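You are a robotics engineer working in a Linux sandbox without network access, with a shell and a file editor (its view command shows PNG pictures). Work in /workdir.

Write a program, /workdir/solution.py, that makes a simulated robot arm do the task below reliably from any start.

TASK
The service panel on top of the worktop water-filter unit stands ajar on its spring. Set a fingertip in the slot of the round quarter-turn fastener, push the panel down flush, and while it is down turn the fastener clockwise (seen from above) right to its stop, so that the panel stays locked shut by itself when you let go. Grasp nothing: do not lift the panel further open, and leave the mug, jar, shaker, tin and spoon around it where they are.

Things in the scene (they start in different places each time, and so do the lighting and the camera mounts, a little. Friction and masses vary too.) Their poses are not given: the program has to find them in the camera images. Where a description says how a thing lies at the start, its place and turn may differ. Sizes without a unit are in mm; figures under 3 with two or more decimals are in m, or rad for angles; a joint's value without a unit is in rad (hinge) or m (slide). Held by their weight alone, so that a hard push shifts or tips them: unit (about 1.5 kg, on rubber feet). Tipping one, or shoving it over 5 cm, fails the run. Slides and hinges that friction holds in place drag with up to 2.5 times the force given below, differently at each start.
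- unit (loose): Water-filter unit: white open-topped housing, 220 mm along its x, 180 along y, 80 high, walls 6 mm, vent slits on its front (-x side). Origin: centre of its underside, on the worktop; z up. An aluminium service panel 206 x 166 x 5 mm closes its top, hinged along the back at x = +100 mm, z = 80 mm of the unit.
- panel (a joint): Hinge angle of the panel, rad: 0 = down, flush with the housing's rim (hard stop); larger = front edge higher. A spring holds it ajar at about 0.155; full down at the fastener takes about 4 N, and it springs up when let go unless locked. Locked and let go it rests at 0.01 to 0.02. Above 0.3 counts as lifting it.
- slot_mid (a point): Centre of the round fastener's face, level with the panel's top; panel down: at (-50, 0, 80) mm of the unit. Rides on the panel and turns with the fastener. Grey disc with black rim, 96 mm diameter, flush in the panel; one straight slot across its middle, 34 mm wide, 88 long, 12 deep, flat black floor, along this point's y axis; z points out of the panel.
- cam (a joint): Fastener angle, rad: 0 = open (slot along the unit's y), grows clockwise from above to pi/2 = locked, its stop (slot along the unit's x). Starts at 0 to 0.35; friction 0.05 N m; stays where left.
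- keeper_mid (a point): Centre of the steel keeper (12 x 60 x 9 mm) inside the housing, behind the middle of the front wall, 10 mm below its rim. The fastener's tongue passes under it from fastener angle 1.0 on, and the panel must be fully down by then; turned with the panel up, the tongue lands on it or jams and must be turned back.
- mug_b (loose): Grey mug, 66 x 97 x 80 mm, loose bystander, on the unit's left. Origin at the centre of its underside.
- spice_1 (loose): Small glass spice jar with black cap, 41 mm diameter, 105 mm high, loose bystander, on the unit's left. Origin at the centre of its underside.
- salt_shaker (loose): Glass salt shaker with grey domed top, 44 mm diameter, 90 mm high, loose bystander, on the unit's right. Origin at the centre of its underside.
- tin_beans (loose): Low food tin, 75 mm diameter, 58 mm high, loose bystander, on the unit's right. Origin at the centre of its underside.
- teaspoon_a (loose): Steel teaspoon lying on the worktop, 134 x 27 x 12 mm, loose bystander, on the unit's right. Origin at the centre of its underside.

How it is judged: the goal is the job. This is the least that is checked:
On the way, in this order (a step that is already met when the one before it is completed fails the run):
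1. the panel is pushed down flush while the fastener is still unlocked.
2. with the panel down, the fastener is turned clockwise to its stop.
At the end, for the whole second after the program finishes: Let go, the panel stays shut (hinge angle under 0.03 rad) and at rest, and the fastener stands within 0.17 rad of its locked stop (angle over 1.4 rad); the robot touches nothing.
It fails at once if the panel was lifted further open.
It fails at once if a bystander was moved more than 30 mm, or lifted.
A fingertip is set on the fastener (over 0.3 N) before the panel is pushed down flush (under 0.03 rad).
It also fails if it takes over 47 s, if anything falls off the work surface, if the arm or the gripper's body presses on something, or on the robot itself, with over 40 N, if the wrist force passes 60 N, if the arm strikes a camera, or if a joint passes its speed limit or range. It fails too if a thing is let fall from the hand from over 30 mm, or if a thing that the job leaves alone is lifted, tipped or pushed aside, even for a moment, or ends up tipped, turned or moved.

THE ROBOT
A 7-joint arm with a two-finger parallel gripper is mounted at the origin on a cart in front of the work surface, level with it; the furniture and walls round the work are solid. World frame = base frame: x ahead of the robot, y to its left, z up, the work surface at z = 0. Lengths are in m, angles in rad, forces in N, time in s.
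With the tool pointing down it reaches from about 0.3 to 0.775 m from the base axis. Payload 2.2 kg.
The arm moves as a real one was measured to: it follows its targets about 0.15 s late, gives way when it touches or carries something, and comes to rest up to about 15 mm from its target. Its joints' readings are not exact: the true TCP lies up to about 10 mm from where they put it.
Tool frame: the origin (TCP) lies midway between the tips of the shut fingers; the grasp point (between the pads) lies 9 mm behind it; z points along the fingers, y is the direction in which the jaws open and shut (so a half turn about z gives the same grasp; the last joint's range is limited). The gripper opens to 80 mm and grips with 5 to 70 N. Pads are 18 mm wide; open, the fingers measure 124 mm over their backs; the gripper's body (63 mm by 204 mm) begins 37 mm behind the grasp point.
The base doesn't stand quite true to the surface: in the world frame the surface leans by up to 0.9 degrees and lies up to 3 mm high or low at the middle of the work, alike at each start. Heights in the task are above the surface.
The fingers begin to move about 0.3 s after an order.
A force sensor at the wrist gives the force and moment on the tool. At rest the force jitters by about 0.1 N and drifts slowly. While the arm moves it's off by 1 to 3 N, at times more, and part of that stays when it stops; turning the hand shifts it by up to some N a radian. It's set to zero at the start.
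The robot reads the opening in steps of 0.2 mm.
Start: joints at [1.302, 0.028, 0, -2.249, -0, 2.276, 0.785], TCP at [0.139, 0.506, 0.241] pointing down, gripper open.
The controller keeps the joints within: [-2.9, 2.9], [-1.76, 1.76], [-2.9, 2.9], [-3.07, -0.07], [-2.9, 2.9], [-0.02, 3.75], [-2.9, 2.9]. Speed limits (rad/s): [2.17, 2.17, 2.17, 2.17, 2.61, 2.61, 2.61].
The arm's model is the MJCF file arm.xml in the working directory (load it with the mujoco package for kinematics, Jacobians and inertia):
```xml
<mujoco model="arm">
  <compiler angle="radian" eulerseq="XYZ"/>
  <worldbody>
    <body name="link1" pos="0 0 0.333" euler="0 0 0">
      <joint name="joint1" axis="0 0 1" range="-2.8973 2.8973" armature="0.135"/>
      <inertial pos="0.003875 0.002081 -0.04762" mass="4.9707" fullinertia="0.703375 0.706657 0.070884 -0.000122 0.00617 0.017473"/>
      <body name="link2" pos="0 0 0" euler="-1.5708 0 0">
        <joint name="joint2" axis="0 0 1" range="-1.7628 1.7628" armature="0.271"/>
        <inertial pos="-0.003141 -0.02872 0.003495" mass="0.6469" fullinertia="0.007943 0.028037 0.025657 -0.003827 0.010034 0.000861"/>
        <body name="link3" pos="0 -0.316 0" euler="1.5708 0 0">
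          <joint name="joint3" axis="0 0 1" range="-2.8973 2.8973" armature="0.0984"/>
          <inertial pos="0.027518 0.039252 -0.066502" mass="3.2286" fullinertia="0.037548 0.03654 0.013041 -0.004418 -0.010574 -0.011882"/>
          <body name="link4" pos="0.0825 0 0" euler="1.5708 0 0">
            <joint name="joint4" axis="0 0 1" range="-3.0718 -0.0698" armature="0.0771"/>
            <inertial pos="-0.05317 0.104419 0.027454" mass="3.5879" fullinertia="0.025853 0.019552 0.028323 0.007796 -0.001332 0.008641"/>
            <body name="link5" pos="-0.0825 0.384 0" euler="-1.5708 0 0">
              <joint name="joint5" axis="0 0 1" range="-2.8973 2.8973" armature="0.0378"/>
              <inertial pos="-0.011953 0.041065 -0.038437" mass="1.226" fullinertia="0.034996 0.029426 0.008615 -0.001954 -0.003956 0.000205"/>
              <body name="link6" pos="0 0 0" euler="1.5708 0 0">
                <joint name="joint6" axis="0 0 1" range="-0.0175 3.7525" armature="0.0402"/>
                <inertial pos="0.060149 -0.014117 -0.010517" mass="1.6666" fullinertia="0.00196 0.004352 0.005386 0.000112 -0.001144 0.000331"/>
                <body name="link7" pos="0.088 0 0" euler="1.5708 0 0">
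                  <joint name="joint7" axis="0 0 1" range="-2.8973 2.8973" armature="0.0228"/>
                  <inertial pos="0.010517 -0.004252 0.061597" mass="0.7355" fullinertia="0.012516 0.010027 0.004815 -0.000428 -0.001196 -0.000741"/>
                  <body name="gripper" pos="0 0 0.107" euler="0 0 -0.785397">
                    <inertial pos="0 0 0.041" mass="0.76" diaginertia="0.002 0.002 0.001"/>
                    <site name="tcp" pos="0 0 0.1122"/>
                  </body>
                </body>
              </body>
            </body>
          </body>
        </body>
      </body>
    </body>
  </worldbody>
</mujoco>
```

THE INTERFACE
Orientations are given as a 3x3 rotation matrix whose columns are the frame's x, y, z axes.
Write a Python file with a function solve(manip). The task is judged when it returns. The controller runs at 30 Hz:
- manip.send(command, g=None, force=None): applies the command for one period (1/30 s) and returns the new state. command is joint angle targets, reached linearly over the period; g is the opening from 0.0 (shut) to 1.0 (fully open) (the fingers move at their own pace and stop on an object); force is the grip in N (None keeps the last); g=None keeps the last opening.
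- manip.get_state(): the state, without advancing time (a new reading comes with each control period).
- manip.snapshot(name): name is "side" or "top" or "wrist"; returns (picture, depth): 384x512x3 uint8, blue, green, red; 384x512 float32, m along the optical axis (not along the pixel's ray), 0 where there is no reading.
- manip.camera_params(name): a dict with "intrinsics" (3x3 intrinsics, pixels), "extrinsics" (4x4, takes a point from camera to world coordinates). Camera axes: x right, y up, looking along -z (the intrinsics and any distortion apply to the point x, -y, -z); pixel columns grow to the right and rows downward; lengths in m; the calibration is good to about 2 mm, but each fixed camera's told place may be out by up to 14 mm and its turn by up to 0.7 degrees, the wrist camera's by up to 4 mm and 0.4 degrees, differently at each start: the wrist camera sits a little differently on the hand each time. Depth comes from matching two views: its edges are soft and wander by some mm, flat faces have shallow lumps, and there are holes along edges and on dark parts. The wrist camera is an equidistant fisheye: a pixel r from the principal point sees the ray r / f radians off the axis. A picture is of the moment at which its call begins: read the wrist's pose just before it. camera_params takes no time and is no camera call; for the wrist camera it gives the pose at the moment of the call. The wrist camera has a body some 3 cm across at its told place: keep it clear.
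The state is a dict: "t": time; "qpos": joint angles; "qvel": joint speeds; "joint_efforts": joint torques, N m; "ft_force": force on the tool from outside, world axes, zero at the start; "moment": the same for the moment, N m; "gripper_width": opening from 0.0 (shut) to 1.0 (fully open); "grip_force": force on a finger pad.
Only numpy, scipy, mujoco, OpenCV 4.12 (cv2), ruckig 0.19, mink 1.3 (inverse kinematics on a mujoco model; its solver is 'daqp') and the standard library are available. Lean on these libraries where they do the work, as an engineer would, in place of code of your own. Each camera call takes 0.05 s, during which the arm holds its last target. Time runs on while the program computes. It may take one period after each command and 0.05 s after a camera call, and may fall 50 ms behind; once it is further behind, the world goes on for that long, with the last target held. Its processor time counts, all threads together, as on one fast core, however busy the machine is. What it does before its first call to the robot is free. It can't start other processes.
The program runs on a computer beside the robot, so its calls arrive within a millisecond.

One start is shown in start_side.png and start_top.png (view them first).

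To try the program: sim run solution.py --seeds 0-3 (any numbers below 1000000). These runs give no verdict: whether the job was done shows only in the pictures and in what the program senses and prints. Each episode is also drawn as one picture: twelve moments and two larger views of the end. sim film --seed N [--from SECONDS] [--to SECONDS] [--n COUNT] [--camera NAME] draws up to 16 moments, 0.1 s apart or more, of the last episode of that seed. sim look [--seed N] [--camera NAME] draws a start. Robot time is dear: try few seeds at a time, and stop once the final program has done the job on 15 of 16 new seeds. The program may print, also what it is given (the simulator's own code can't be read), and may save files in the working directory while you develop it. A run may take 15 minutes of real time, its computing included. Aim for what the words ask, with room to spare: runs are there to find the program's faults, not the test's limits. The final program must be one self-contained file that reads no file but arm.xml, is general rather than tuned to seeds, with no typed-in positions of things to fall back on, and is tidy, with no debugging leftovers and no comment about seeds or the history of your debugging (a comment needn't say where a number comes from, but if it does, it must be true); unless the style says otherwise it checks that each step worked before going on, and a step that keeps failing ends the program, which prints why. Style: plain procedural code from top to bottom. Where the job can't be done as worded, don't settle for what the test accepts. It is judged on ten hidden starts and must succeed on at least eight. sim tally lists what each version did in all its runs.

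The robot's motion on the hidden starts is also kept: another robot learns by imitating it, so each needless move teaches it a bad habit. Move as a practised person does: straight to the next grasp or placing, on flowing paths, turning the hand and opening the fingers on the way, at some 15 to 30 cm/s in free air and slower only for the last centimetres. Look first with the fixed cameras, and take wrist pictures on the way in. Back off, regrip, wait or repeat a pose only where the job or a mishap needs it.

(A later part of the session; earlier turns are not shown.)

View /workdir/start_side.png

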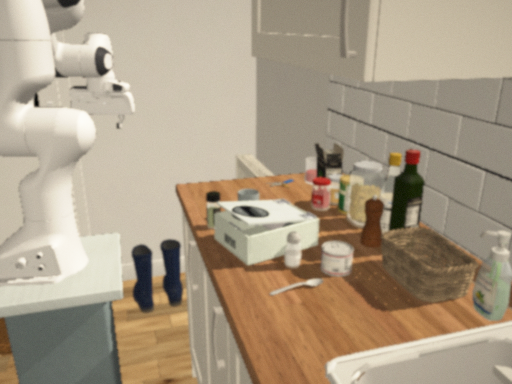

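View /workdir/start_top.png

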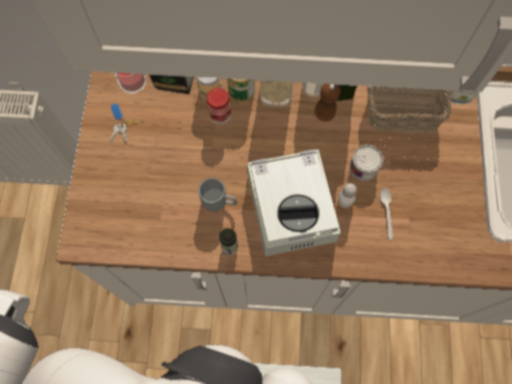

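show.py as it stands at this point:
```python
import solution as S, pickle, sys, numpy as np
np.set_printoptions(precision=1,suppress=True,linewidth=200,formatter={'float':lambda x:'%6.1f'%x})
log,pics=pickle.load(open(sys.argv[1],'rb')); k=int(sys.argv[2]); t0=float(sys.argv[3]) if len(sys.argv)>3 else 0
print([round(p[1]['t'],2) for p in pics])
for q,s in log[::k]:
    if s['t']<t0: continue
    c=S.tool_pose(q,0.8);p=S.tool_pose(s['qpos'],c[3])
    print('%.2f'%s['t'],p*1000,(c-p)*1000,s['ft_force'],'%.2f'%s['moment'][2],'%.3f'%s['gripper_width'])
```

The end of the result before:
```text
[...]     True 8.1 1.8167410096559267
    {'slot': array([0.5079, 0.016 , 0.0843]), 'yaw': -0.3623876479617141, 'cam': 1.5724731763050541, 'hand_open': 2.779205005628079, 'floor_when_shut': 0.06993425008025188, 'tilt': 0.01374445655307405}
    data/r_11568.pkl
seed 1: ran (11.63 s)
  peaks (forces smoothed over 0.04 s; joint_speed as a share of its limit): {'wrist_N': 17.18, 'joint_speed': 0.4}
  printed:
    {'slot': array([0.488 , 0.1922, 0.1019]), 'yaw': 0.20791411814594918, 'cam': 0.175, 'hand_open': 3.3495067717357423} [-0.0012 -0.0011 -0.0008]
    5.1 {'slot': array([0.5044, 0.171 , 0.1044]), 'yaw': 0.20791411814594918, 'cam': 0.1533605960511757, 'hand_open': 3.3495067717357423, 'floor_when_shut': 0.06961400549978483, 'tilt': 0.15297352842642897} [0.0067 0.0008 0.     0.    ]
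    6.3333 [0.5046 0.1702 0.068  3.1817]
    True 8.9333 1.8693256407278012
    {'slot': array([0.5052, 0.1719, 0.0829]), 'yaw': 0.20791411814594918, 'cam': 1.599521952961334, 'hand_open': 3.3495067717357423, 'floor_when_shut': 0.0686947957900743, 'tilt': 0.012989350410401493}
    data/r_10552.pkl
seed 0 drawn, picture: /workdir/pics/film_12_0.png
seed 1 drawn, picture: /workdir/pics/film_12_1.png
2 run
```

```bash
cd /workdir; python3 show.py data/r_11568.pkl 2 1.8; python3 show.py data/r_10552.pkl 2 1.8
```

View /workdir/pics/film_12_0.png

```text
[0.0, 0.05, 3.83, 4.08, 9.3, 9.45]
1.80 [ 282.4  324.3  205.1 1768.2] [  13.2  -21.7    1.4   82.9] [  -1.8    0.9   -0.4] -0.00 0.450
1.87 [ 289.1  315.2  203.8 1791.2] [  13.3  -21.6    1.4   82.9] [  -0.2   -0.2    0.1] -0.01 0.450
1.93 [ 295.8  306.1  202.6 1814.2] [  13.3  -21.5    1.3   82.9] [   0.4    0.3    0.4] 0.01 0.450
2.00 [ 302.5  297.0  201.3 1837.1] [  13.4  -21.3    1.2   82.9] [  -0.9   -0.0    0.3] 0.01 0.450
2.07 [ 309.2  287.9  200.0 1860.1] [  13.5  -21.2    1.1   82.9] [  -0.8   -0.6   -0.4] 0.00 0.450
2.13 [ 315.9  278.8  198.8 1883.0] [  13.5  -21.1    1.0   83.0] [  -1.7    0.3    0.8] 0.01 0.450
2.20 [ 322.6  269.7  197.6 1906.0] [  13.6  -20.9    0.9   83.0] [  -2.5   -0.4    0.2] -0.00 0.450
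2.27 [ 329.1  260.6  196.5 1928.9] [  13.8  -20.7    0.6   83.1] [  -1.2    1.0    0.8] 0.00 0.450
2.33 [ 335.6  251.3  195.7 1951.9] [  14.1  -20.4    0.1   83.1] [  -0.7    1.7    0.2] -0.01 0.450
2.40 [ 342.0  242.0  195.0 1974.8] [  14.5  -20.1   -0.5   83.1] [  -1.1   -0.2   -1.0] -0.01 0.450
2.47 [ 348.2  232.7  194.5 1997.7] [  15.0  -19.7   -1.4   83.2] [  -1.3    0.5    0.1] -0.01 0.450
2.53 [ 354.4  223.3  194.2 2020.7] [  15.6  -19.4   -2.4   83.2] [  -3.8   -0.3    0.3] -0.01 0.450
2.60 [ 360.5  214.0  193.8 2043.6] [  16.3  -19.0   -3.3   83.3] [  -1.8   -1.1   -0.1] 0.00 0.450
2.67 [ 366.6  204.7  193.0 2066.6] [  16.9  -18.7   -3.8   83.2] [  -1.2    0.1   -0.2] -0.01 0.450
2.73 [ 372.5  195.4  191.7 2089.6] [  17.8  -18.3   -3.8   83.3] [  -0.3    1.0   -1.5] 0.00 0.450
2.80 [ 378.2  186.0  189.9 2112.6] [  18.9  -17.8   -3.4   83.2] [  -0.3   -0.0   -1.3] -0.01 0.450
2.87 [ 383.8  176.6  188.1 2135.6] [  20.0  -17.4   -2.9   83.2] [  -1.4   -1.0    0.2] 0.00 0.450
2.93 [ 389.7  167.5  186.6 2158.7] [  20.8  -17.3   -2.8   83.1] [  -1.4    0.6    0.1] -0.01 0.450
3.00 [ 396.1  158.6  185.5 2181.7] [  21.2  -17.3   -3.0   83.1] [  -2.5   -2.1    0.7] -0.01 0.450
3.07 [ 402.8  149.7  184.6 2204.7] [  21.3  -17.5   -3.4   83.0] [  -1.6    0.7    0.4] -0.01 0.450
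3.13 [ 409.5  140.9  183.6 2227.7] [  21.4  -17.6   -3.8   83.0] [  -1.7   -0.1    0.0] 0.00 0.450
3.20 [ 416.2  132.0  182.4 2250.7] [  21.5  -17.7   -3.9   83.0] [  -2.0   -0.9   -0.1] -0.01 0.450
3.27 [ 422.8  123.2  181.1 2273.7] [  21.6  -17.8   -4.0   83.0] [  -1.1   -0.4    0.9] 0.00 0.450
3.33 [ 429.5  114.3  179.8 2296.7] [  21.7  -17.9   -3.9   83.0] [  -1.1   -1.1   -0.8] 0.00 0.450
3.40 [ 436.1  105.4  178.4 2319.7] [  21.8  -18.0   -3.9   83.0] [  -2.4   -1.1    0.8] 0.00 0.450
3.47 [ 442.8   96.5  177.1 2342.7] [  21.9  -18.0   -3.9   82.9] [  -1.7   -0.4    0.1] -0.00 0.450
3.53 [ 449.4   87.7  175.8 2365.7] [  22.0  -18.2   -4.0   83.1] [  -0.6   -0.3   -1.7] -0.01 0.450
3.60 [ 456.1   78.8  174.5 2388.7] [  22.7  -18.9   -4.9   84.8] [  -2.6   -0.1   -1.5] -0.01 0.450
3.67 [ 462.8   69.9  173.2 2412.0] [  23.5  -20.4   -6.8   86.2] [  -2.3   -0.5   -0.3] -0.01 0.450
3.73 [ 469.6   60.6  171.7 2436.1] [  24.2  -21.2   -8.2   86.9] [  -1.9   -0.4    0.5] -0.02 0.450
3.80 [ 476.6   50.8  169.5 2460.4] [  24.4  -20.0   -7.4   87.4] [  -1.1   -0.9    1.1] -0.02 0.450
3.92 [ 489.1   33.3  164.8 2503.1] [  17.8   -8.8   -2.9   69.3] [  -1.1   -1.1   -1.4] 0.00 0.450
3.98 [ 495.6   25.9  162.5 2521.9] [  15.8   -3.7   -0.9   70.4] [  -2.2   -1.6    0.7] -0.01 0.450
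4.05 [ 500.7   22.0  160.8 2540.5] [  13.0   -0.4   -1.3   58.7] [  -1.4   -1.5    0.0] -0.01 0.450
4.17 [ 507.5   20.6  159.1 2568.3] [   7.2    0.8   -3.7   23.8] [  -1.4   -1.5    0.4] 0.02 0.450
4.23 [ 509.1   20.9  157.4 2574.5] [   5.8    0.1   -7.0    3.3] [  -1.4   -1.2    0.6] -0.00 0.450
4.30 [ 509.2   21.0  154.9 2575.2] [   5.8   -0.7   -9.5  -12.4] [  -1.3   -0.9    0.8] -0.01 0.450
4.37 [ 508.8   20.9  151.4 2575.2] [   6.3   -1.4  -11.0  -27.3] [  -2.6   -0.4   -0.1] -0.01 0.450
4.43 [ 508.7   20.7  147.1 2574.8] [   6.4   -2.1  -11.7  -41.9] [  -2.4   -0.4    0.4] -0.02 0.450
4.50 [ 508.9   20.0  142.0 2571.5] [   6.2   -2.3  -11.6  -53.7] [  -1.7   -0.5   -0.2] 0.01 0.450
4.57 [ 509.1   18.9  136.5 2562.9] [   5.9   -2.0  -11.1  -60.0] [  -1.1   -0.3   -0.5] -0.01 0.450
4.63 [ 509.2   17.7  130.9 2551.0] [   5.5   -1.4  -10.5  -63.1] [  -1.1   -0.5   -0.2] -0.01 0.450
4.70 [ 509.4   16.7  125.5 2537.7] [   5.0   -0.9   -9.3  -64.7] [  -2.0   -1.8    0.4] 0.01 0.450
4.77 [ 509.5   15.9  120.4 2523.6] [   4.6   -0.4   -6.8  -61.9] [  -2.6   -2.0    0.3] -0.01 0.450
4.83 [ 509.5   15.5  115.8 2509.5] [   4.6    0.0   -3.9  -50.3] [  -1.6   -0.8   -0.6] 0.01 0.450
4.90 [ 509.5   15.3  112.1 2498.0] [   4.6    0.2   -2.6  -38.3] [  -1.3   -1.1    0.0] -0.02 0.450
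4.97 [ 509.5   15.3  109.6 2491.2] [   4.5    0.2   -3.4  -30.9] [  -1.5   -0.6    0.1] -0.02 0.450
5.03 [ 509.7   15.3  107.9 2487.9] [   4.4    0.2   -5.0  -27.1] [  -1.5   -0.7   -0.1] -0.00 0.450
5.10 [ 509.7   15.2  106.1 2486.5] [   4.3    0.2   -6.5  -25.1] [  -2.3   -0.5   -0.2] -0.00 0.450
5.17 [ 509.7   15.2  103.7 2486.1] [   4.3    0.2   -7.5  -24.1] [  -2.2   -1.7   -0.3] -0.01 0.450
5.23 [ 509.6   15.2  100.7 2486.1] [   4.4    0.2   -7.8  -23.5] [  -1.4   -1.3    0.4] -0.00 0.450
5.30 [ 509.4   15.2   97.2 2486.1] [   4.5    0.2   -7.6  -23.0] [  -1.1   -1.0   -0.1] 0.00 0.450
5.37 [ 509.2   15.2   93.4 2486.1] [   4.7    0.2   -7.2  -22.4] [  -2.2   -0.4    1.6] -0.02 0.450
5.43 [ 509.1   15.2   89.9 2486.1] [   4.8    0.2   -7.0  -21.9] [  -2.0    0.0    0.9] -0.04 0.450
5.50 [ 508.9   15.1   86.7 2486.1] [   5.0    0.2   -7.1  -21.3] [  -2.5    0.1    1.5] -0.04 0.450
5.57 [ 508.8   15.2   83.8 2486.2] [   5.1    0.2   -7.6  -20.9] [  -2.3    0.2    2.4] -0.06 0.450
5.63 [ 508.8   15.2   81.1 2486.3] [   5.1    0.1   -8.2  -20.4] [  -2.6    1.1    2.3] -0.04 0.450
5.70 [ 508.8   15.2   78.5 2486.4] [   5.1    0.1   -8.8  -20.0] [  -1.7    0.3    3.2] -0.03 0.450
5.77 [ 508.8   15.2   75.8 2486.4] [   5.0    0.1   -8.7  -19.8] [  -1.1    0.1    3.5] -0.04 0.450
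5.83 [ 508.9   15.2   73.2 2486.4] [   4.9    0.1   -6.7  -19.6] [  -1.1   -0.5    3.6] 0.00 0.450
5.90 [ 509.1   15.2   70.8 2486.5] [   4.8    0.1   -3.8  -19.4] [  -1.8   -1.7    4.8] 0.01 0.450
5.97 [ 509.3   15.1   69.6 2486.4] [   4.6    0.1   -2.4  -19.1] [  -6.3   -0.8   13.5] 0.05 0.450
6.03 [ 509.3   15.1   69.7 2486.4] [   4.5    0.1   -3.5  -20.3] [  -6.5   -0.7    8.4] 0.06 0.450
6.10 [ 509.3   15.1   69.7 2486.4] [   4.5    0.1   -4.7  -30.5] [  -6.6   -0.5    8.2] 0.07 0.450
6.17 [ 509.3   15.1   69.7 2486.3] [   4.5    0.2   -4.6  -56.9] [  -6.7   -0.6    8.4] 0.07 0.450
6.23 [ 509.3   15.1   69.7 2482.3] [   4.5    0.1   -3.4  -96.7] [  -7.3   -0.8    8.6] 0.15 0.450
6.30 [ 509.3   15.1   69.7 2466.2] [   4.5    0.1   -2.6 -136.7] [  -8.4   -1.4    9.3] 0.17 0.450
6.37 [ 509.3   15.1   69.7 2435.3] [   4.5    0.2   -2.5 -165.7] [  -9.8   -1.5   10.4] 0.17 0.450
6.43 [ 509.3   15.0   69.7 2391.8] [   4.5    0.2   -2.5 -182.2] [ -11.6   -1.4   12.1] 0.18 0.450
6.50 [ 509.2   15.0   69.8 2340.5] [   4.6    0.3   -2.5 -191.0] [ -12.2   -1.5   11.8] 0.18 0.450
6.57 [ 509.1   15.0   69.8 2285.0] [   4.8    0.3   -2.6 -195.4] [ -12.1   -2.0   12.0] 0.17 0.450
6.63 [ 508.9   15.0   69.9 2227.3] [   4.9    0.3   -2.7 -197.8] [ -11.4   -1.0   12.3] 0.19 0.450
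6.70 [ 508.8   15.0   69.9 2168.5] [   5.1    0.3   -2.7 -199.0] [  -9.8   -0.7   13.2] 0.17 0.450
6.77 [ 508.6   15.0   70.0 2109.1] [   5.2    0.3   -2.8 -199.6] [ -11.5   -0.5   12.2] 0.17 0.450
6.83 [ 508.5   15.0   70.0 2049.5] [   5.3    0.3   -2.8 -199.9] [ -11.0   -0.4   13.1] 0.17 0.450
6.90 [ 508.4   15.1   70.1 1989.6] [   5.5    0.2   -2.9 -200.1] [ -12.0    0.5   13.7] 0.16 0.447
6.97 [ 508.3   15.4   70.1 1929.8] [   5.6   -0.1   -2.9 -200.3] [ -11.6    0.8   12.9] 0.16 0.447
7.03 [ 508.3   15.9   70.2 1870.0] [   5.6   -0.6   -2.9 -200.4] [ -10.4    0.5   12.6] 0.13 0.447
7.10 [ 508.2   16.4   70.2 1810.1] [   5.6   -1.1   -3.0 -200.6] [ -10.1    2.2   12.7] 0.13 0.447
7.17 [ 508.2   16.9   70.2 1750.1] [   5.6   -1.6   -3.0 -200.6] [  -9.4    3.5   13.2] 0.12 0.450
7.23 [ 508.2   17.4   70.3 1690.3] [   5.6   -2.1   -3.0 -200.7] [  -8.3    4.0   10.7] 0.11 0.450
7.30 [ 508.2   17.8   70.3 1630.3] [   5.6   -2.6   -3.0 -200.8] [  -6.9    3.0    9.9] 0.12 0.450
7.37 [ 508.3   18.2   70.3 1570.4] [   5.5   -2.9   -3.1 -200.9] [  -5.0    3.6    9.3] 0.11 0.450
7.43 [ 508.5   18.6   70.4 1510.6] [   5.4   -3.3   -3.2 -201.0] [  -4.4    4.6    7.2] 0.10 0.450
7.50 [ 508.6   18.9   70.5 1450.7] [   5.2   -3.6   -3.3 -201.1] [  -2.5    4.4    5.1] 0.09 0.450
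7.57 [ 508.8   19.1   70.6 1390.8] [   5.0   -3.8   -3.4 -201.2] [  -1.6    4.7    3.8] 0.10 0.450
7.63 [ 509.0   19.2   70.7 1330.8] [   4.9   -3.9   -3.5 -201.3] [  -2.2    3.9    4.1] 0.09 0.450
7.70 [ 509.1   19.1   70.8 1270.8] [   4.7   -3.9   -3.6 -201.3] [  -1.7    3.1    3.7] 0.10 0.450
7.77 [ 509.2   19.1   70.8 1210.8] [   4.6   -3.8   -3.6 -201.1] [  -1.8    2.5    4.5] 0.11 0.450
7.83 [ 509.4   19.0   70.9 1150.8] [   4.5   -3.7   -3.7 -196.3] [  -0.9    2.5    4.4] 0.12 0.450
7.90 [ 509.5   18.8   71.0 1091.3] [   4.4   -3.5   -3.7 -178.8] [  -0.8    2.8    5.0] 0.12 0.450
7.97 [ 509.6   18.7   71.0 1035.4] [   4.3   -3.4   -3.8 -147.3] [  -0.8    1.8    4.4] 0.08 0.450
8.03 [ 509.6   18.3   70.9  990.1] [   4.3   -3.0   -3.7 -110.5] [  -5.6   -0.7    4.7] 0.43 0.450
8.10 [ 509.2   17.7   70.6  962.5] [   4.6   -2.5   -3.3  -83.0] [  -7.2    0.9    8.6] 0.72 0.450
8.17 [ 509.1   17.6   70.5  950.9] [   4.8   -2.3   -3.3  -69.1] [  -9.2    0.6   11.3] 0.98 0.450
8.23 [ 509.1   17.6   70.5  947.8] [   4.8   -2.3   -3.2  -55.4] [  -9.7   -0.3   12.3] 0.90 0.450
8.30 [ 509.0   17.6   70.5  947.3] [   4.8   -2.3   -3.2  -31.3] [  -9.6    0.2   12.2] 0.95 0.450
8.37 [ 509.0   17.6   70.5  947.3] [   4.8   -2.3   -3.2   -1.5] [  -9.7    0.2   12.3] 0.95 0.450
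8.43 [ 509.0   17.6   70.5  948.9] [   4.8   -2.3   -3.0   24.0] [  -9.8   -0.1   12.3] 0.78 0.450
8.50 [ 509.0   17.6   70.5  956.7] [   4.8   -2.3   -1.3   31.9] [  -9.0   -0.6   12.0] 0.41 0.450
8.57 [ 509.1   17.4   70.5  964.8] [   4.8   -2.2    2.9   27.6] [  -8.2   -0.3   10.2] 0.08 0.450
8.63 [ 509.1   17.4   70.7  970.0] [   4.7   -2.1    9.7   22.4] [  -7.0   -0.8    6.4] -0.06 0.450
8.70 [ 509.4   17.3   71.1  972.9] [   4.4   -2.0   18.4   19.5] [  -4.3   -0.7    3.3] -0.03 0.450
8.77 [ 510.7   17.3   73.4  975.8] [   3.1   -2.0   26.1   16.6] [  -0.6   -1.6   -3.0] 0.10 0.450
8.83 [ 513.2   16.6   77.6  978.2] [   0.6   -1.3   31.8   14.3] [  -1.5   -1.2   -3.5] 0.08 0.450
8.90 [ 517.0   16.4   85.1  978.6] [  -3.2   -1.1   34.4   13.9] [   0.4   -1.4   -1.5] -0.02 0.450
8.97 [ 520.3   16.5   95.5  978.6] [  -6.4   -1.2   34.0   13.8] [  -0.1   -2.0    0.7] 0.01 0.450
9.03 [ 522.0   16.6  107.3  978.7] [  -8.1   -1.3   31.3   13.8] [   0.6   -1.4    2.2] -0.00 0.450
9.10 [ 522.3   16.6  119.4  978.6] [  -8.5   -1.3   26.4   13.8] [  -0.4   -0.6   -0.0] 0.00 0.450
9.17 [ 522.1   16.6  130.6  978.6] [  -8.2   -1.3   19.5   13.8] [   0.9   -0.3    0.1] -0.01 0.450
9.23 [ 521.5   16.6  140.1  978.6] [  -7.7   -1.3   11.8   13.8] [   0.2    0.3    0.3] 0.01 0.450
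9.30 [ 520.9   16.6  146.8  978.6] [  -7.1   -1.3    5.4   13.9] [   0.2   -0.5    0.4] -0.01 0.450
[0.0, 0.05, 3.73, 3.98, 10.13, 10.28]
1.80 [ 273.1  389.0  205.0 1978.6] [  12.6  -14.7    1.5  111.1] [  -0.7    1.9    1.4] -0.01 0.450
1.87 [ 279.4  383.2  203.7 2012.0] [  12.6  -14.6    1.5  111.1] [  -0.1    1.2    3.0] -0.01 0.450
1.93 [ 285.7  377.5  202.4 2045.4] [  12.6  -14.5    1.4  111.2] [   1.8    1.7   -0.3] -0.01 0.450
2.00 [ 291.9  371.7  201.2 2078.8] [  12.7  -14.3    1.3  111.2] [   0.3    1.2   -0.7] -0.01 0.450
2.07 [ 298.1  365.8  200.1 2112.2] [  12.8  -14.1    1.0  111.2] [   0.2    1.4   -0.1] -0.01 0.450
2.13 [ 304.2  359.9  199.1 2145.6] [  13.0  -13.9    0.7  111.2] [  -1.1    2.7   -0.5] -0.01 0.450
2.20 [ 310.3  353.9  198.3 2179.0] [  13.2  -13.6    0.2  111.3] [   1.4    2.2   -1.5] -0.01 0.450
2.27 [ 316.3  347.9  197.5 2212.5] [  13.5  -13.2   -0.3  111.3] [   1.6    1.1    0.7] -0.02 0.450
2.33 [ 322.3  341.9  196.7 2245.9] [  13.8  -12.8   -0.9  111.3] [   0.5    1.0    0.5] -0.01 0.450
2.40 [ 328.2  335.8  196.1 2279.3] [  14.2  -12.4   -1.6  111.3] [   0.9    0.2    1.3] -0.00 0.450
2.47 [ 334.0  329.7  195.6 2312.7] [  14.7  -11.9   -2.4  111.4] [   0.5    0.5   -0.1] -0.01 0.450
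2.53 [ 339.9  323.7  194.9 2346.1] [  15.1  -11.6   -3.0  111.4] [  -0.2    2.3    0.4] -0.02 0.450
2.60 [ 345.9  317.8  194.0 2379.5] [  15.4  -11.3   -3.4  111.4] [  -0.3    2.1    0.8] -0.01 0.450
2.67 [ 351.8  311.8  192.6 2413.0] [  15.8  -11.0   -3.4  111.4] [   0.5    1.6    1.7] -0.01 0.450
2.73 [ 357.7  305.8  191.0 2446.4] [  16.3  -10.7   -3.2  111.4] [   0.1    0.6    1.1] -0.02 0.450
2.80 [ 363.4  299.8  189.2 2479.8] [  16.8  -10.3   -2.7  111.4] [   0.0    0.9    1.5] -0.01 0.450
2.87 [ 369.1  293.7  187.5 2513.3] [  17.5   -9.8   -2.3  111.4] [   0.7    2.3   -0.4] 0.00 0.450
2.93 [ 374.6  287.5  185.9 2546.7] [  18.2   -9.4   -2.0  111.3] [  -0.4    1.3    0.9] -0.02 0.450
3.00 [ 380.3  281.6  184.5 2580.2] [  18.8   -9.0   -2.0  111.3] [  -0.9    0.8   -0.4] -0.02 0.450
3.07 [ 386.3  275.8  183.4 2613.6] [  19.2   -8.9   -2.3  111.3] [  -0.5    1.2   -0.6] -0.03 0.450
3.13 [ 392.4  270.2  182.4 2647.1] [  19.4   -8.9   -2.6  111.3] [  -0.7    1.4    0.7] -0.03 0.450
3.20 [ 398.6  264.6  181.4 2680.5] [  19.5   -9.0   -2.9  111.3] [   1.6    1.4   -1.5] -0.02 0.450
3.27 [ 404.8  259.0  180.1 2713.9] [  19.6   -9.0   -3.0  111.3] [   0.5    1.9   -0.9] -0.02 0.450
3.33 [ 411.0  253.3  178.8 2747.4] [  19.7   -9.1   -3.0  111.3] [  -0.7    1.5   -1.2] -0.03 0.450
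3.40 [ 417.2  247.7  177.4 2780.8] [  20.0   -9.3   -3.2  112.8] [   0.7    0.8   -0.0] -0.02 0.450
3.47 [ 423.4  242.1  176.0 2814.3] [  21.5  -10.7   -4.7  121.7] [   0.0    1.8    0.3] -0.03 0.450
3.53 [ 429.8  236.4  174.5 2849.5] [  24.4  -13.1   -7.1  133.3] [  -3.0    1.8   -0.3] -0.04 0.450
3.60 [ 436.7  229.9  172.6 2888.9] [  27.2  -15.0   -8.7  140.8] [  -0.3    1.8   -1.6] -0.03 0.450
3.67 [ 444.7  222.2  169.8 2931.6] [  28.4  -15.5   -7.7  145.0] [  -1.3    2.4   -1.2] -0.03 0.450
3.73 [ 453.8  213.5  166.6 2975.9] [  26.6  -13.8   -4.7  144.9] [   0.5    2.5   -0.9] -0.04 0.450
3.85 [ 470.0  198.7  162.0 3051.1] [  15.5   -2.9   -0.3  102.8] [   1.8    1.2   -1.5] 0.00 0.450
3.92 [ 476.6  193.6  160.3 3081.0] [  12.3    0.8   -0.4   89.9] [  -0.7    1.2   -1.8] -0.03 0.450
3.98 [ 481.0  191.6  159.4 3110.2] [  10.4    1.8   -3.4   67.4] [  -0.1    1.6   -0.6] -0.01 0.450
4.10 [ 484.8  191.5  157.4 3144.5] [   8.6    0.5   -6.3   35.8] [   0.0    1.9   -0.1] -0.02 0.450
4.17 [ 485.5  191.7  155.3 3154.1] [   9.6   -0.9   -8.9   27.2] [  -0.1    2.1    0.4] -0.02 0.450
4.23 [ 486.1  191.4  152.2 3160.1] [  10.8   -2.2  -10.3   22.2] [   0.3    1.7   -0.1] -0.03 0.450
4.30 [ 487.0  190.3  148.0 3163.7] [  11.7   -2.9  -10.3   19.7] [   0.7    2.2    0.2] -0.03 0.450
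4.37 [ 488.5  188.6  143.2 3165.8] [  12.1   -3.0   -9.3   18.6] [   0.6    1.6    1.6] -0.03 0.450
4.43 [ 490.3  186.5  138.3 3167.3] [  12.0   -2.6   -7.9   18.1] [  -0.0    1.5    0.5] -0.03 0.450
4.50 [ 492.5  184.3  133.8 3168.4] [  11.4   -1.9   -6.6   18.0] [   0.1    2.2    0.6] -0.04 0.450
4.57 [ 494.6  182.4  129.9 3169.5] [  10.6   -1.3   -5.6   18.0] [   0.8    1.6    0.2] -0.03 0.450
4.63 [ 496.5  180.9  126.5 3170.5] [   9.7   -0.9   -4.7   18.0] [   1.4    1.7    0.1] -0.03 0.450
4.70 [ 498.1  179.7  123.5 3171.6] [   8.9   -0.8   -4.0   17.9] [   0.7    1.0   -0.7] -0.03 0.450
4.77 [ 499.3  178.7  120.9 3172.8] [   8.4   -0.9   -3.4   17.7] [   0.4    1.6    0.1] -0.01 0.450
4.83 [ 500.3  177.9  118.6 3174.0] [   8.1   -1.2   -2.7   17.6] [   0.1    1.9    0.2] -0.03 0.450
4.90 [ 501.1  177.0  116.6 3175.2] [   8.0   -1.5   -2.1   17.4] [  -0.0    1.9    0.1] -0.03 0.450
4.97 [ 501.8  176.0  115.0 3176.3] [   8.0   -1.8   -1.4   17.3] [  -0.1    1.1    0.1] -0.03 0.450
5.03 [ 502.5  174.9  113.6 3177.3] [   8.1   -1.9   -0.7   17.3] [  -0.2    1.6    0.3] -0.03 0.450
5.10 [ 503.2  173.7  112.6 3178.3] [   7.9   -1.7   -0.1   17.4] [  -0.0    2.2   -0.1] -0.03 0.450
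5.17 [ 504.0  172.4  111.9 3179.3] [   7.2   -0.6    0.3   16.7] [  -0.1    1.7    0.3] -0.03 0.450
5.23 [ 504.8  171.3  111.4 3180.2] [   6.4    0.5   -0.7   15.8] [   0.3    2.4   -0.1] -0.03 0.450
5.30 [ 505.2  170.7  111.1 3180.8] [   6.0    1.2   -3.4   15.2] [   0.1    1.6    0.3] -0.03 0.450
5.37 [ 505.2  170.6  110.4 3181.2] [   6.0    1.3   -6.0   14.8] [  -0.1    1.9    0.4] -0.04 0.450
5.43 [ 505.2  170.6  108.8 3181.3] [   6.0    1.3   -7.7   14.7] [   0.2    1.6   -0.0] -0.02 0.450
5.50 [ 505.1  170.5  106.1 3181.3] [   6.1    1.3   -8.3   14.6] [  -0.0    1.2    0.5] -0.02 0.450
5.57 [ 504.9  170.4  102.4 3181.4] [   6.3    1.4   -8.0   14.6] [   1.6    2.1    0.8] -0.03 0.450
5.63 [ 504.7  170.4   98.4 3181.4] [   6.4    1.5   -7.3   14.5] [   0.4    2.5    0.2] -0.03 0.450
5.70 [ 504.6  170.3   94.4 3181.4] [   6.6    1.5   -6.7   14.5] [  -0.4    1.7   -0.5] -0.01 0.450
5.77 [ 504.5  170.3   90.8 3181.5] [   6.7    1.6   -6.3   14.4] [  -0.3    2.0    0.6] -0.03 0.450
5.83 [ 504.3  170.2   87.6 3181.5] [   6.9    1.7   -6.5   14.4] [  -0.4    1.8    1.2] -0.04 0.450
5.90 [ 504.2  170.1   84.8 3181.5] [   7.0    1.7   -7.1   14.4] [  -1.3    2.4    1.5] -0.05 0.450
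5.97 [ 504.1  170.1   82.2 3181.5] [   7.1    1.7   -7.8   14.4] [  -1.8    2.0    1.8] -0.07 0.450
6.03 [ 504.1  170.1   79.6 3181.6] [   7.1    1.8   -8.6   14.3] [  -1.0    1.6    3.2] -0.07 0.450
6.10 [ 504.1  170.1   77.0 3181.6] [   7.1    1.8   -9.2   14.3] [  -1.1    2.5    3.2] -0.05 0.450
6.17 [ 504.1  170.1   74.2 3181.6] [   7.1    1.7   -8.9   14.2] [  -0.8    2.0    3.5] -0.05 0.450
6.23 [ 504.2  170.1   71.4 3181.6] [   6.9    1.7   -6.7   14.2] [  -1.4    2.8    4.0] -0.06 0.450
6.30 [ 504.4  170.2   68.9 3181.7] [   6.8    1.6   -3.7   14.1] [  -1.1    1.8    3.7] -0.07 0.450
6.37 [ 505.0  170.4   68.3 3181.7] [   6.2    1.5   -2.8   14.0] [  -3.3    0.7    7.0] -0.11 0.450
6.43 [ 505.3  170.5   68.4 3181.6] [   5.9    1.4   -3.0    9.2] [  -2.2    0.9    5.2] -0.10 0.450
6.50 [ 505.3  170.4   68.4 3181.6] [   5.9    1.4   -3.0   -8.8] [  -2.4    0.7    4.9] -0.08 0.450
6.57 [ 505.3  170.4   68.4 3181.6] [   5.9    1.4   -3.0  -44.3] [  -2.4    0.8    5.0] -0.08 0.450
6.63 [ 505.3  170.4   68.4 3180.4] [   5.9    1.5   -3.0  -94.3] [  -2.0    1.5    4.9] -0.05 0.450
6.70 [ 505.6  170.5   68.6 3165.2] [   5.6    1.4   -3.1 -138.1] [  -1.2    0.4    4.4] 0.01 0.450
6.77 [ 506.4  170.6   68.9 3132.2] [   4.8    1.3   -3.5 -165.1] [   0.5    1.3    4.2] 0.02 0.450
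6.83 [ 507.5  170.7   69.4 3086.8] [   3.7    1.1   -4.0 -179.8] [   0.1    2.1    3.0] 0.09 0.450
6.90 [ 507.5  170.6   69.2 3035.5] [   3.7    1.2   -3.8 -188.5] [  -1.3    0.0    3.8] 0.10 0.450
6.97 [ 507.4  170.4   68.8 2980.0] [   3.8    1.5   -3.4 -193.0] [  -2.0    1.0    5.3] 0.09 0.450
7.03 [ 507.3  170.2   68.6 2922.4] [   3.9    1.6   -3.2 -195.4] [  -2.4   -0.1    4.8] 0.10 0.450
7.10 [ 507.2  170.2   68.4 2863.8] [   4.0    1.7   -3.0 -196.8] [  -4.7    0.0    5.6] 0.12 0.450
7.17 [ 507.1  170.1   68.2 2804.6] [   4.1    1.8   -2.8 -197.6] [  -6.4   -0.5    7.3] 0.13 0.450
7.23 [ 507.0  169.9   68.2 2745.2] [   4.2    2.0   -2.7 -198.2] [  -7.9   -3.4   10.2] 0.15 0.450
7.30 [ 506.9  169.6   68.1 2685.6] [   4.3    2.2   -2.7 -198.6] [  -8.8   -4.3   11.7] 0.16 0.450
7.37 [ 506.7  169.5   68.2 2626.0] [   4.5    2.4   -2.8 -199.0] [  -9.8   -3.5   12.9] 0.15 0.450
7.43 [ 506.5  169.4   68.3 2566.2] [   4.7    2.4   -2.9 -199.2] [  -8.9   -2.9   12.4] 0.14 0.450
7.50 [ 506.2  169.3   68.3 2506.2] [   4.9    2.5   -2.9 -199.2] [  -9.4   -3.4   13.4] 0.15 0.450
7.57 [ 506.0  169.3   68.4 2446.3] [   5.2    2.6   -3.0 -199.3] [ -10.4   -3.0   12.1] 0.15 0.447
7.63 [ 505.8  169.3   68.4 2386.3] [   5.4    2.6   -3.0 -199.3] [ -10.8   -2.4   12.4] 0.15 0.447
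7.70 [ 505.5  169.5   68.5 2326.5] [   5.7    2.4   -3.1 -199.4] [ -10.8   -2.4   12.9] 0.14 0.447
7.77 [ 505.1  170.0   68.5 2266.6] [   6.1    1.9   -3.1 -199.6] [ -10.6   -2.5   13.5] 0.11 0.447
7.83 [ 504.8  170.5   68.6 2206.7] [   6.4    1.3   -3.1 -199.7] [ -12.0   -0.3   13.7] 0.11 0.447
7.90 [ 504.5  171.1   68.6 2146.8] [   6.7    0.7   -3.2 -199.8] [ -11.4   -0.8   12.8] 0.12 0.447
7.97 [ 504.3  171.6   68.6 2086.8] [   6.9    0.2   -3.2 -199.8] [ -10.5    0.1   12.8] 0.10 0.447
8.03 [ 504.2  172.1   68.7 2026.9] [   7.0   -0.2   -3.2 -199.8] [ -11.7    1.0   12.2] 0.09 0.447
8.10 [ 504.0  172.5   68.7 1966.9] [   7.1   -0.7   -3.3 -199.9] [ -10.8    0.7   12.4] 0.10 0.447
8.17 [ 504.0  172.6   68.7 1906.8] [   7.2   -0.8   -3.3 -199.8] [  -9.2   -1.1   11.6] 0.10 0.447
8.23 [ 504.0  172.6   68.7 1846.8] [   7.2   -0.8   -3.3 -199.8] [  -9.9   -0.4   11.0] 0.11 0.447
8.30 [ 504.1  172.6   68.8 1786.8] [   7.1   -0.8   -3.3 -199.6] [ -10.0   -0.3   12.5] 0.10 0.447
8.37 [ 504.1  172.6   68.8 1726.8] [   7.1   -0.8   -3.4 -194.8] [  -9.6   -1.5   12.2] 0.11 0.447
8.43 [ 504.1  172.6   68.8 1667.4] [   7.1   -0.7   -3.4 -177.4] [  -8.9   -1.4   11.7] 0.09 0.450
8.50 [ 504.1  172.6   68.8 1611.4] [   7.1   -0.7   -3.4 -145.9] [  -8.9   -1.7   11.2] 0.10 0.450
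8.57 [ 504.1  172.5   68.8 1564.3] [   7.1   -0.7   -3.4 -107.2] [  -9.0   -1.5   11.0] 0.09 0.450
8.63 [ 504.1  172.5   68.8 1530.1] [   7.1   -0.7   -3.4  -73.1] [  -9.2   -1.3   11.5] 0.09 0.450
8.70 [ 504.1  172.5   68.8 1509.3] [   7.1   -0.6   -3.4  -52.9] [  -9.1   -1.7   11.1] 0.09 0.450
8.77 [ 504.1  172.5   68.8 1498.4] [   7.1   -0.6   -3.4  -51.4] [  -8.9   -1.5   11.4] 0.10 0.450
8.83 [ 504.1  172.5   68.8 1491.5] [   7.1   -0.6   -3.4  -60.4] [  -9.0   -1.6   11.5] 0.10 0.450
8.90 [ 504.1  172.5   68.8 1483.6] [   7.1   -0.6   -3.4  -69.2] [  -9.2   -0.7   10.8] 0.31 0.450
8.97 [ 504.1  172.5   68.8 1477.1] [   7.0   -0.6   -3.4  -79.2] [  -9.1    0.3   10.5] 0.62 0.450
9.03 [ 504.1  172.5   68.8 1471.5] [   7.1   -0.7   -3.4  -85.4] [  -8.6    0.2   10.1] 0.89 0.450
9.10 [ 504.3  172.6   68.9 1465.4] [   6.9   -0.8   -3.5  -78.1] [  -4.4    1.4    6.1] 0.93 0.450
9.17 [ 504.6  172.7   69.1 1458.3] [   6.6   -0.9   -3.7  -52.6] [  -3.8    1.8    5.6] 0.92 0.450
9.23 [ 504.7  172.8   69.2 1456.4] [   6.5   -0.9   -3.7  -20.7] [  -3.7    1.9    5.7] 0.89 0.450
9.30 [ 504.7  172.9   69.2 1456.5] [   6.5   -1.0   -2.9   11.9] [  -3.4    1.3    5.7] 0.89 0.450
9.37 [ 504.7  172.9   69.2 1460.7] [   6.5   -1.0    0.0   34.3] [  -3.7    0.3    5.8] 0.62 0.450
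9.43 [ 504.8  172.9   69.2 1470.4] [   6.4   -1.0    5.6   37.3] [  -4.3   -0.8    5.7] 0.21 0.450
9.50 [ 504.9  172.8   69.3 1479.2] [   6.3   -0.9   13.6   30.9] [  -5.6   -1.1    4.1] -0.04 0.450
9.57 [ 505.6  173.0   70.5 1486.3] [   5.6   -1.1   22.2   23.9] [  -3.7    0.1    3.0] -0.02 0.450
9.63 [ 508.7  173.9   74.5 1491.2] [   2.5   -2.0   28.2   19.0] [  -1.0   -0.4   -1.0] 0.02 0.450
9.70 [ 513.2  175.1   81.3 1493.9] [  -2.0   -3.3   31.4   16.3] [   1.2   -0.1   -0.1] 0.01 0.450
9.77 [ 516.4  176.0   90.1 1495.2] [  -5.2   -4.1   32.6   15.0] [   0.7    0.3    0.4] 0.00 0.450
9.83 [ 517.8  176.4  100.5 1495.8] [  -6.6   -4.6   32.0   14.4] [   0.9   -0.2    0.1] -0.01 0.450
9.90 [ 518.3  176.6  111.9 1496.1] [  -7.1   -4.7   29.1   14.1] [   0.1   -0.3   -0.5] 0.02 0.450
9.97 [ 518.3  176.6  123.4 1496.2] [  -7.1   -4.7   23.7   14.0] [  -0.4    0.4   -1.0] 0.01 0.450
10.03 [ 518.0  176.5  133.9 1496.2] [  -6.8   -4.6   16.5   13.9] [   0.7   -0.2    0.4] -0.01 0.450
10.10 [ 517.4  176.3  142.3 1496.3] [  -6.2   -4.5    9.2   13.9] [   1.6    0.2    0.9] 0.00 0.450
```

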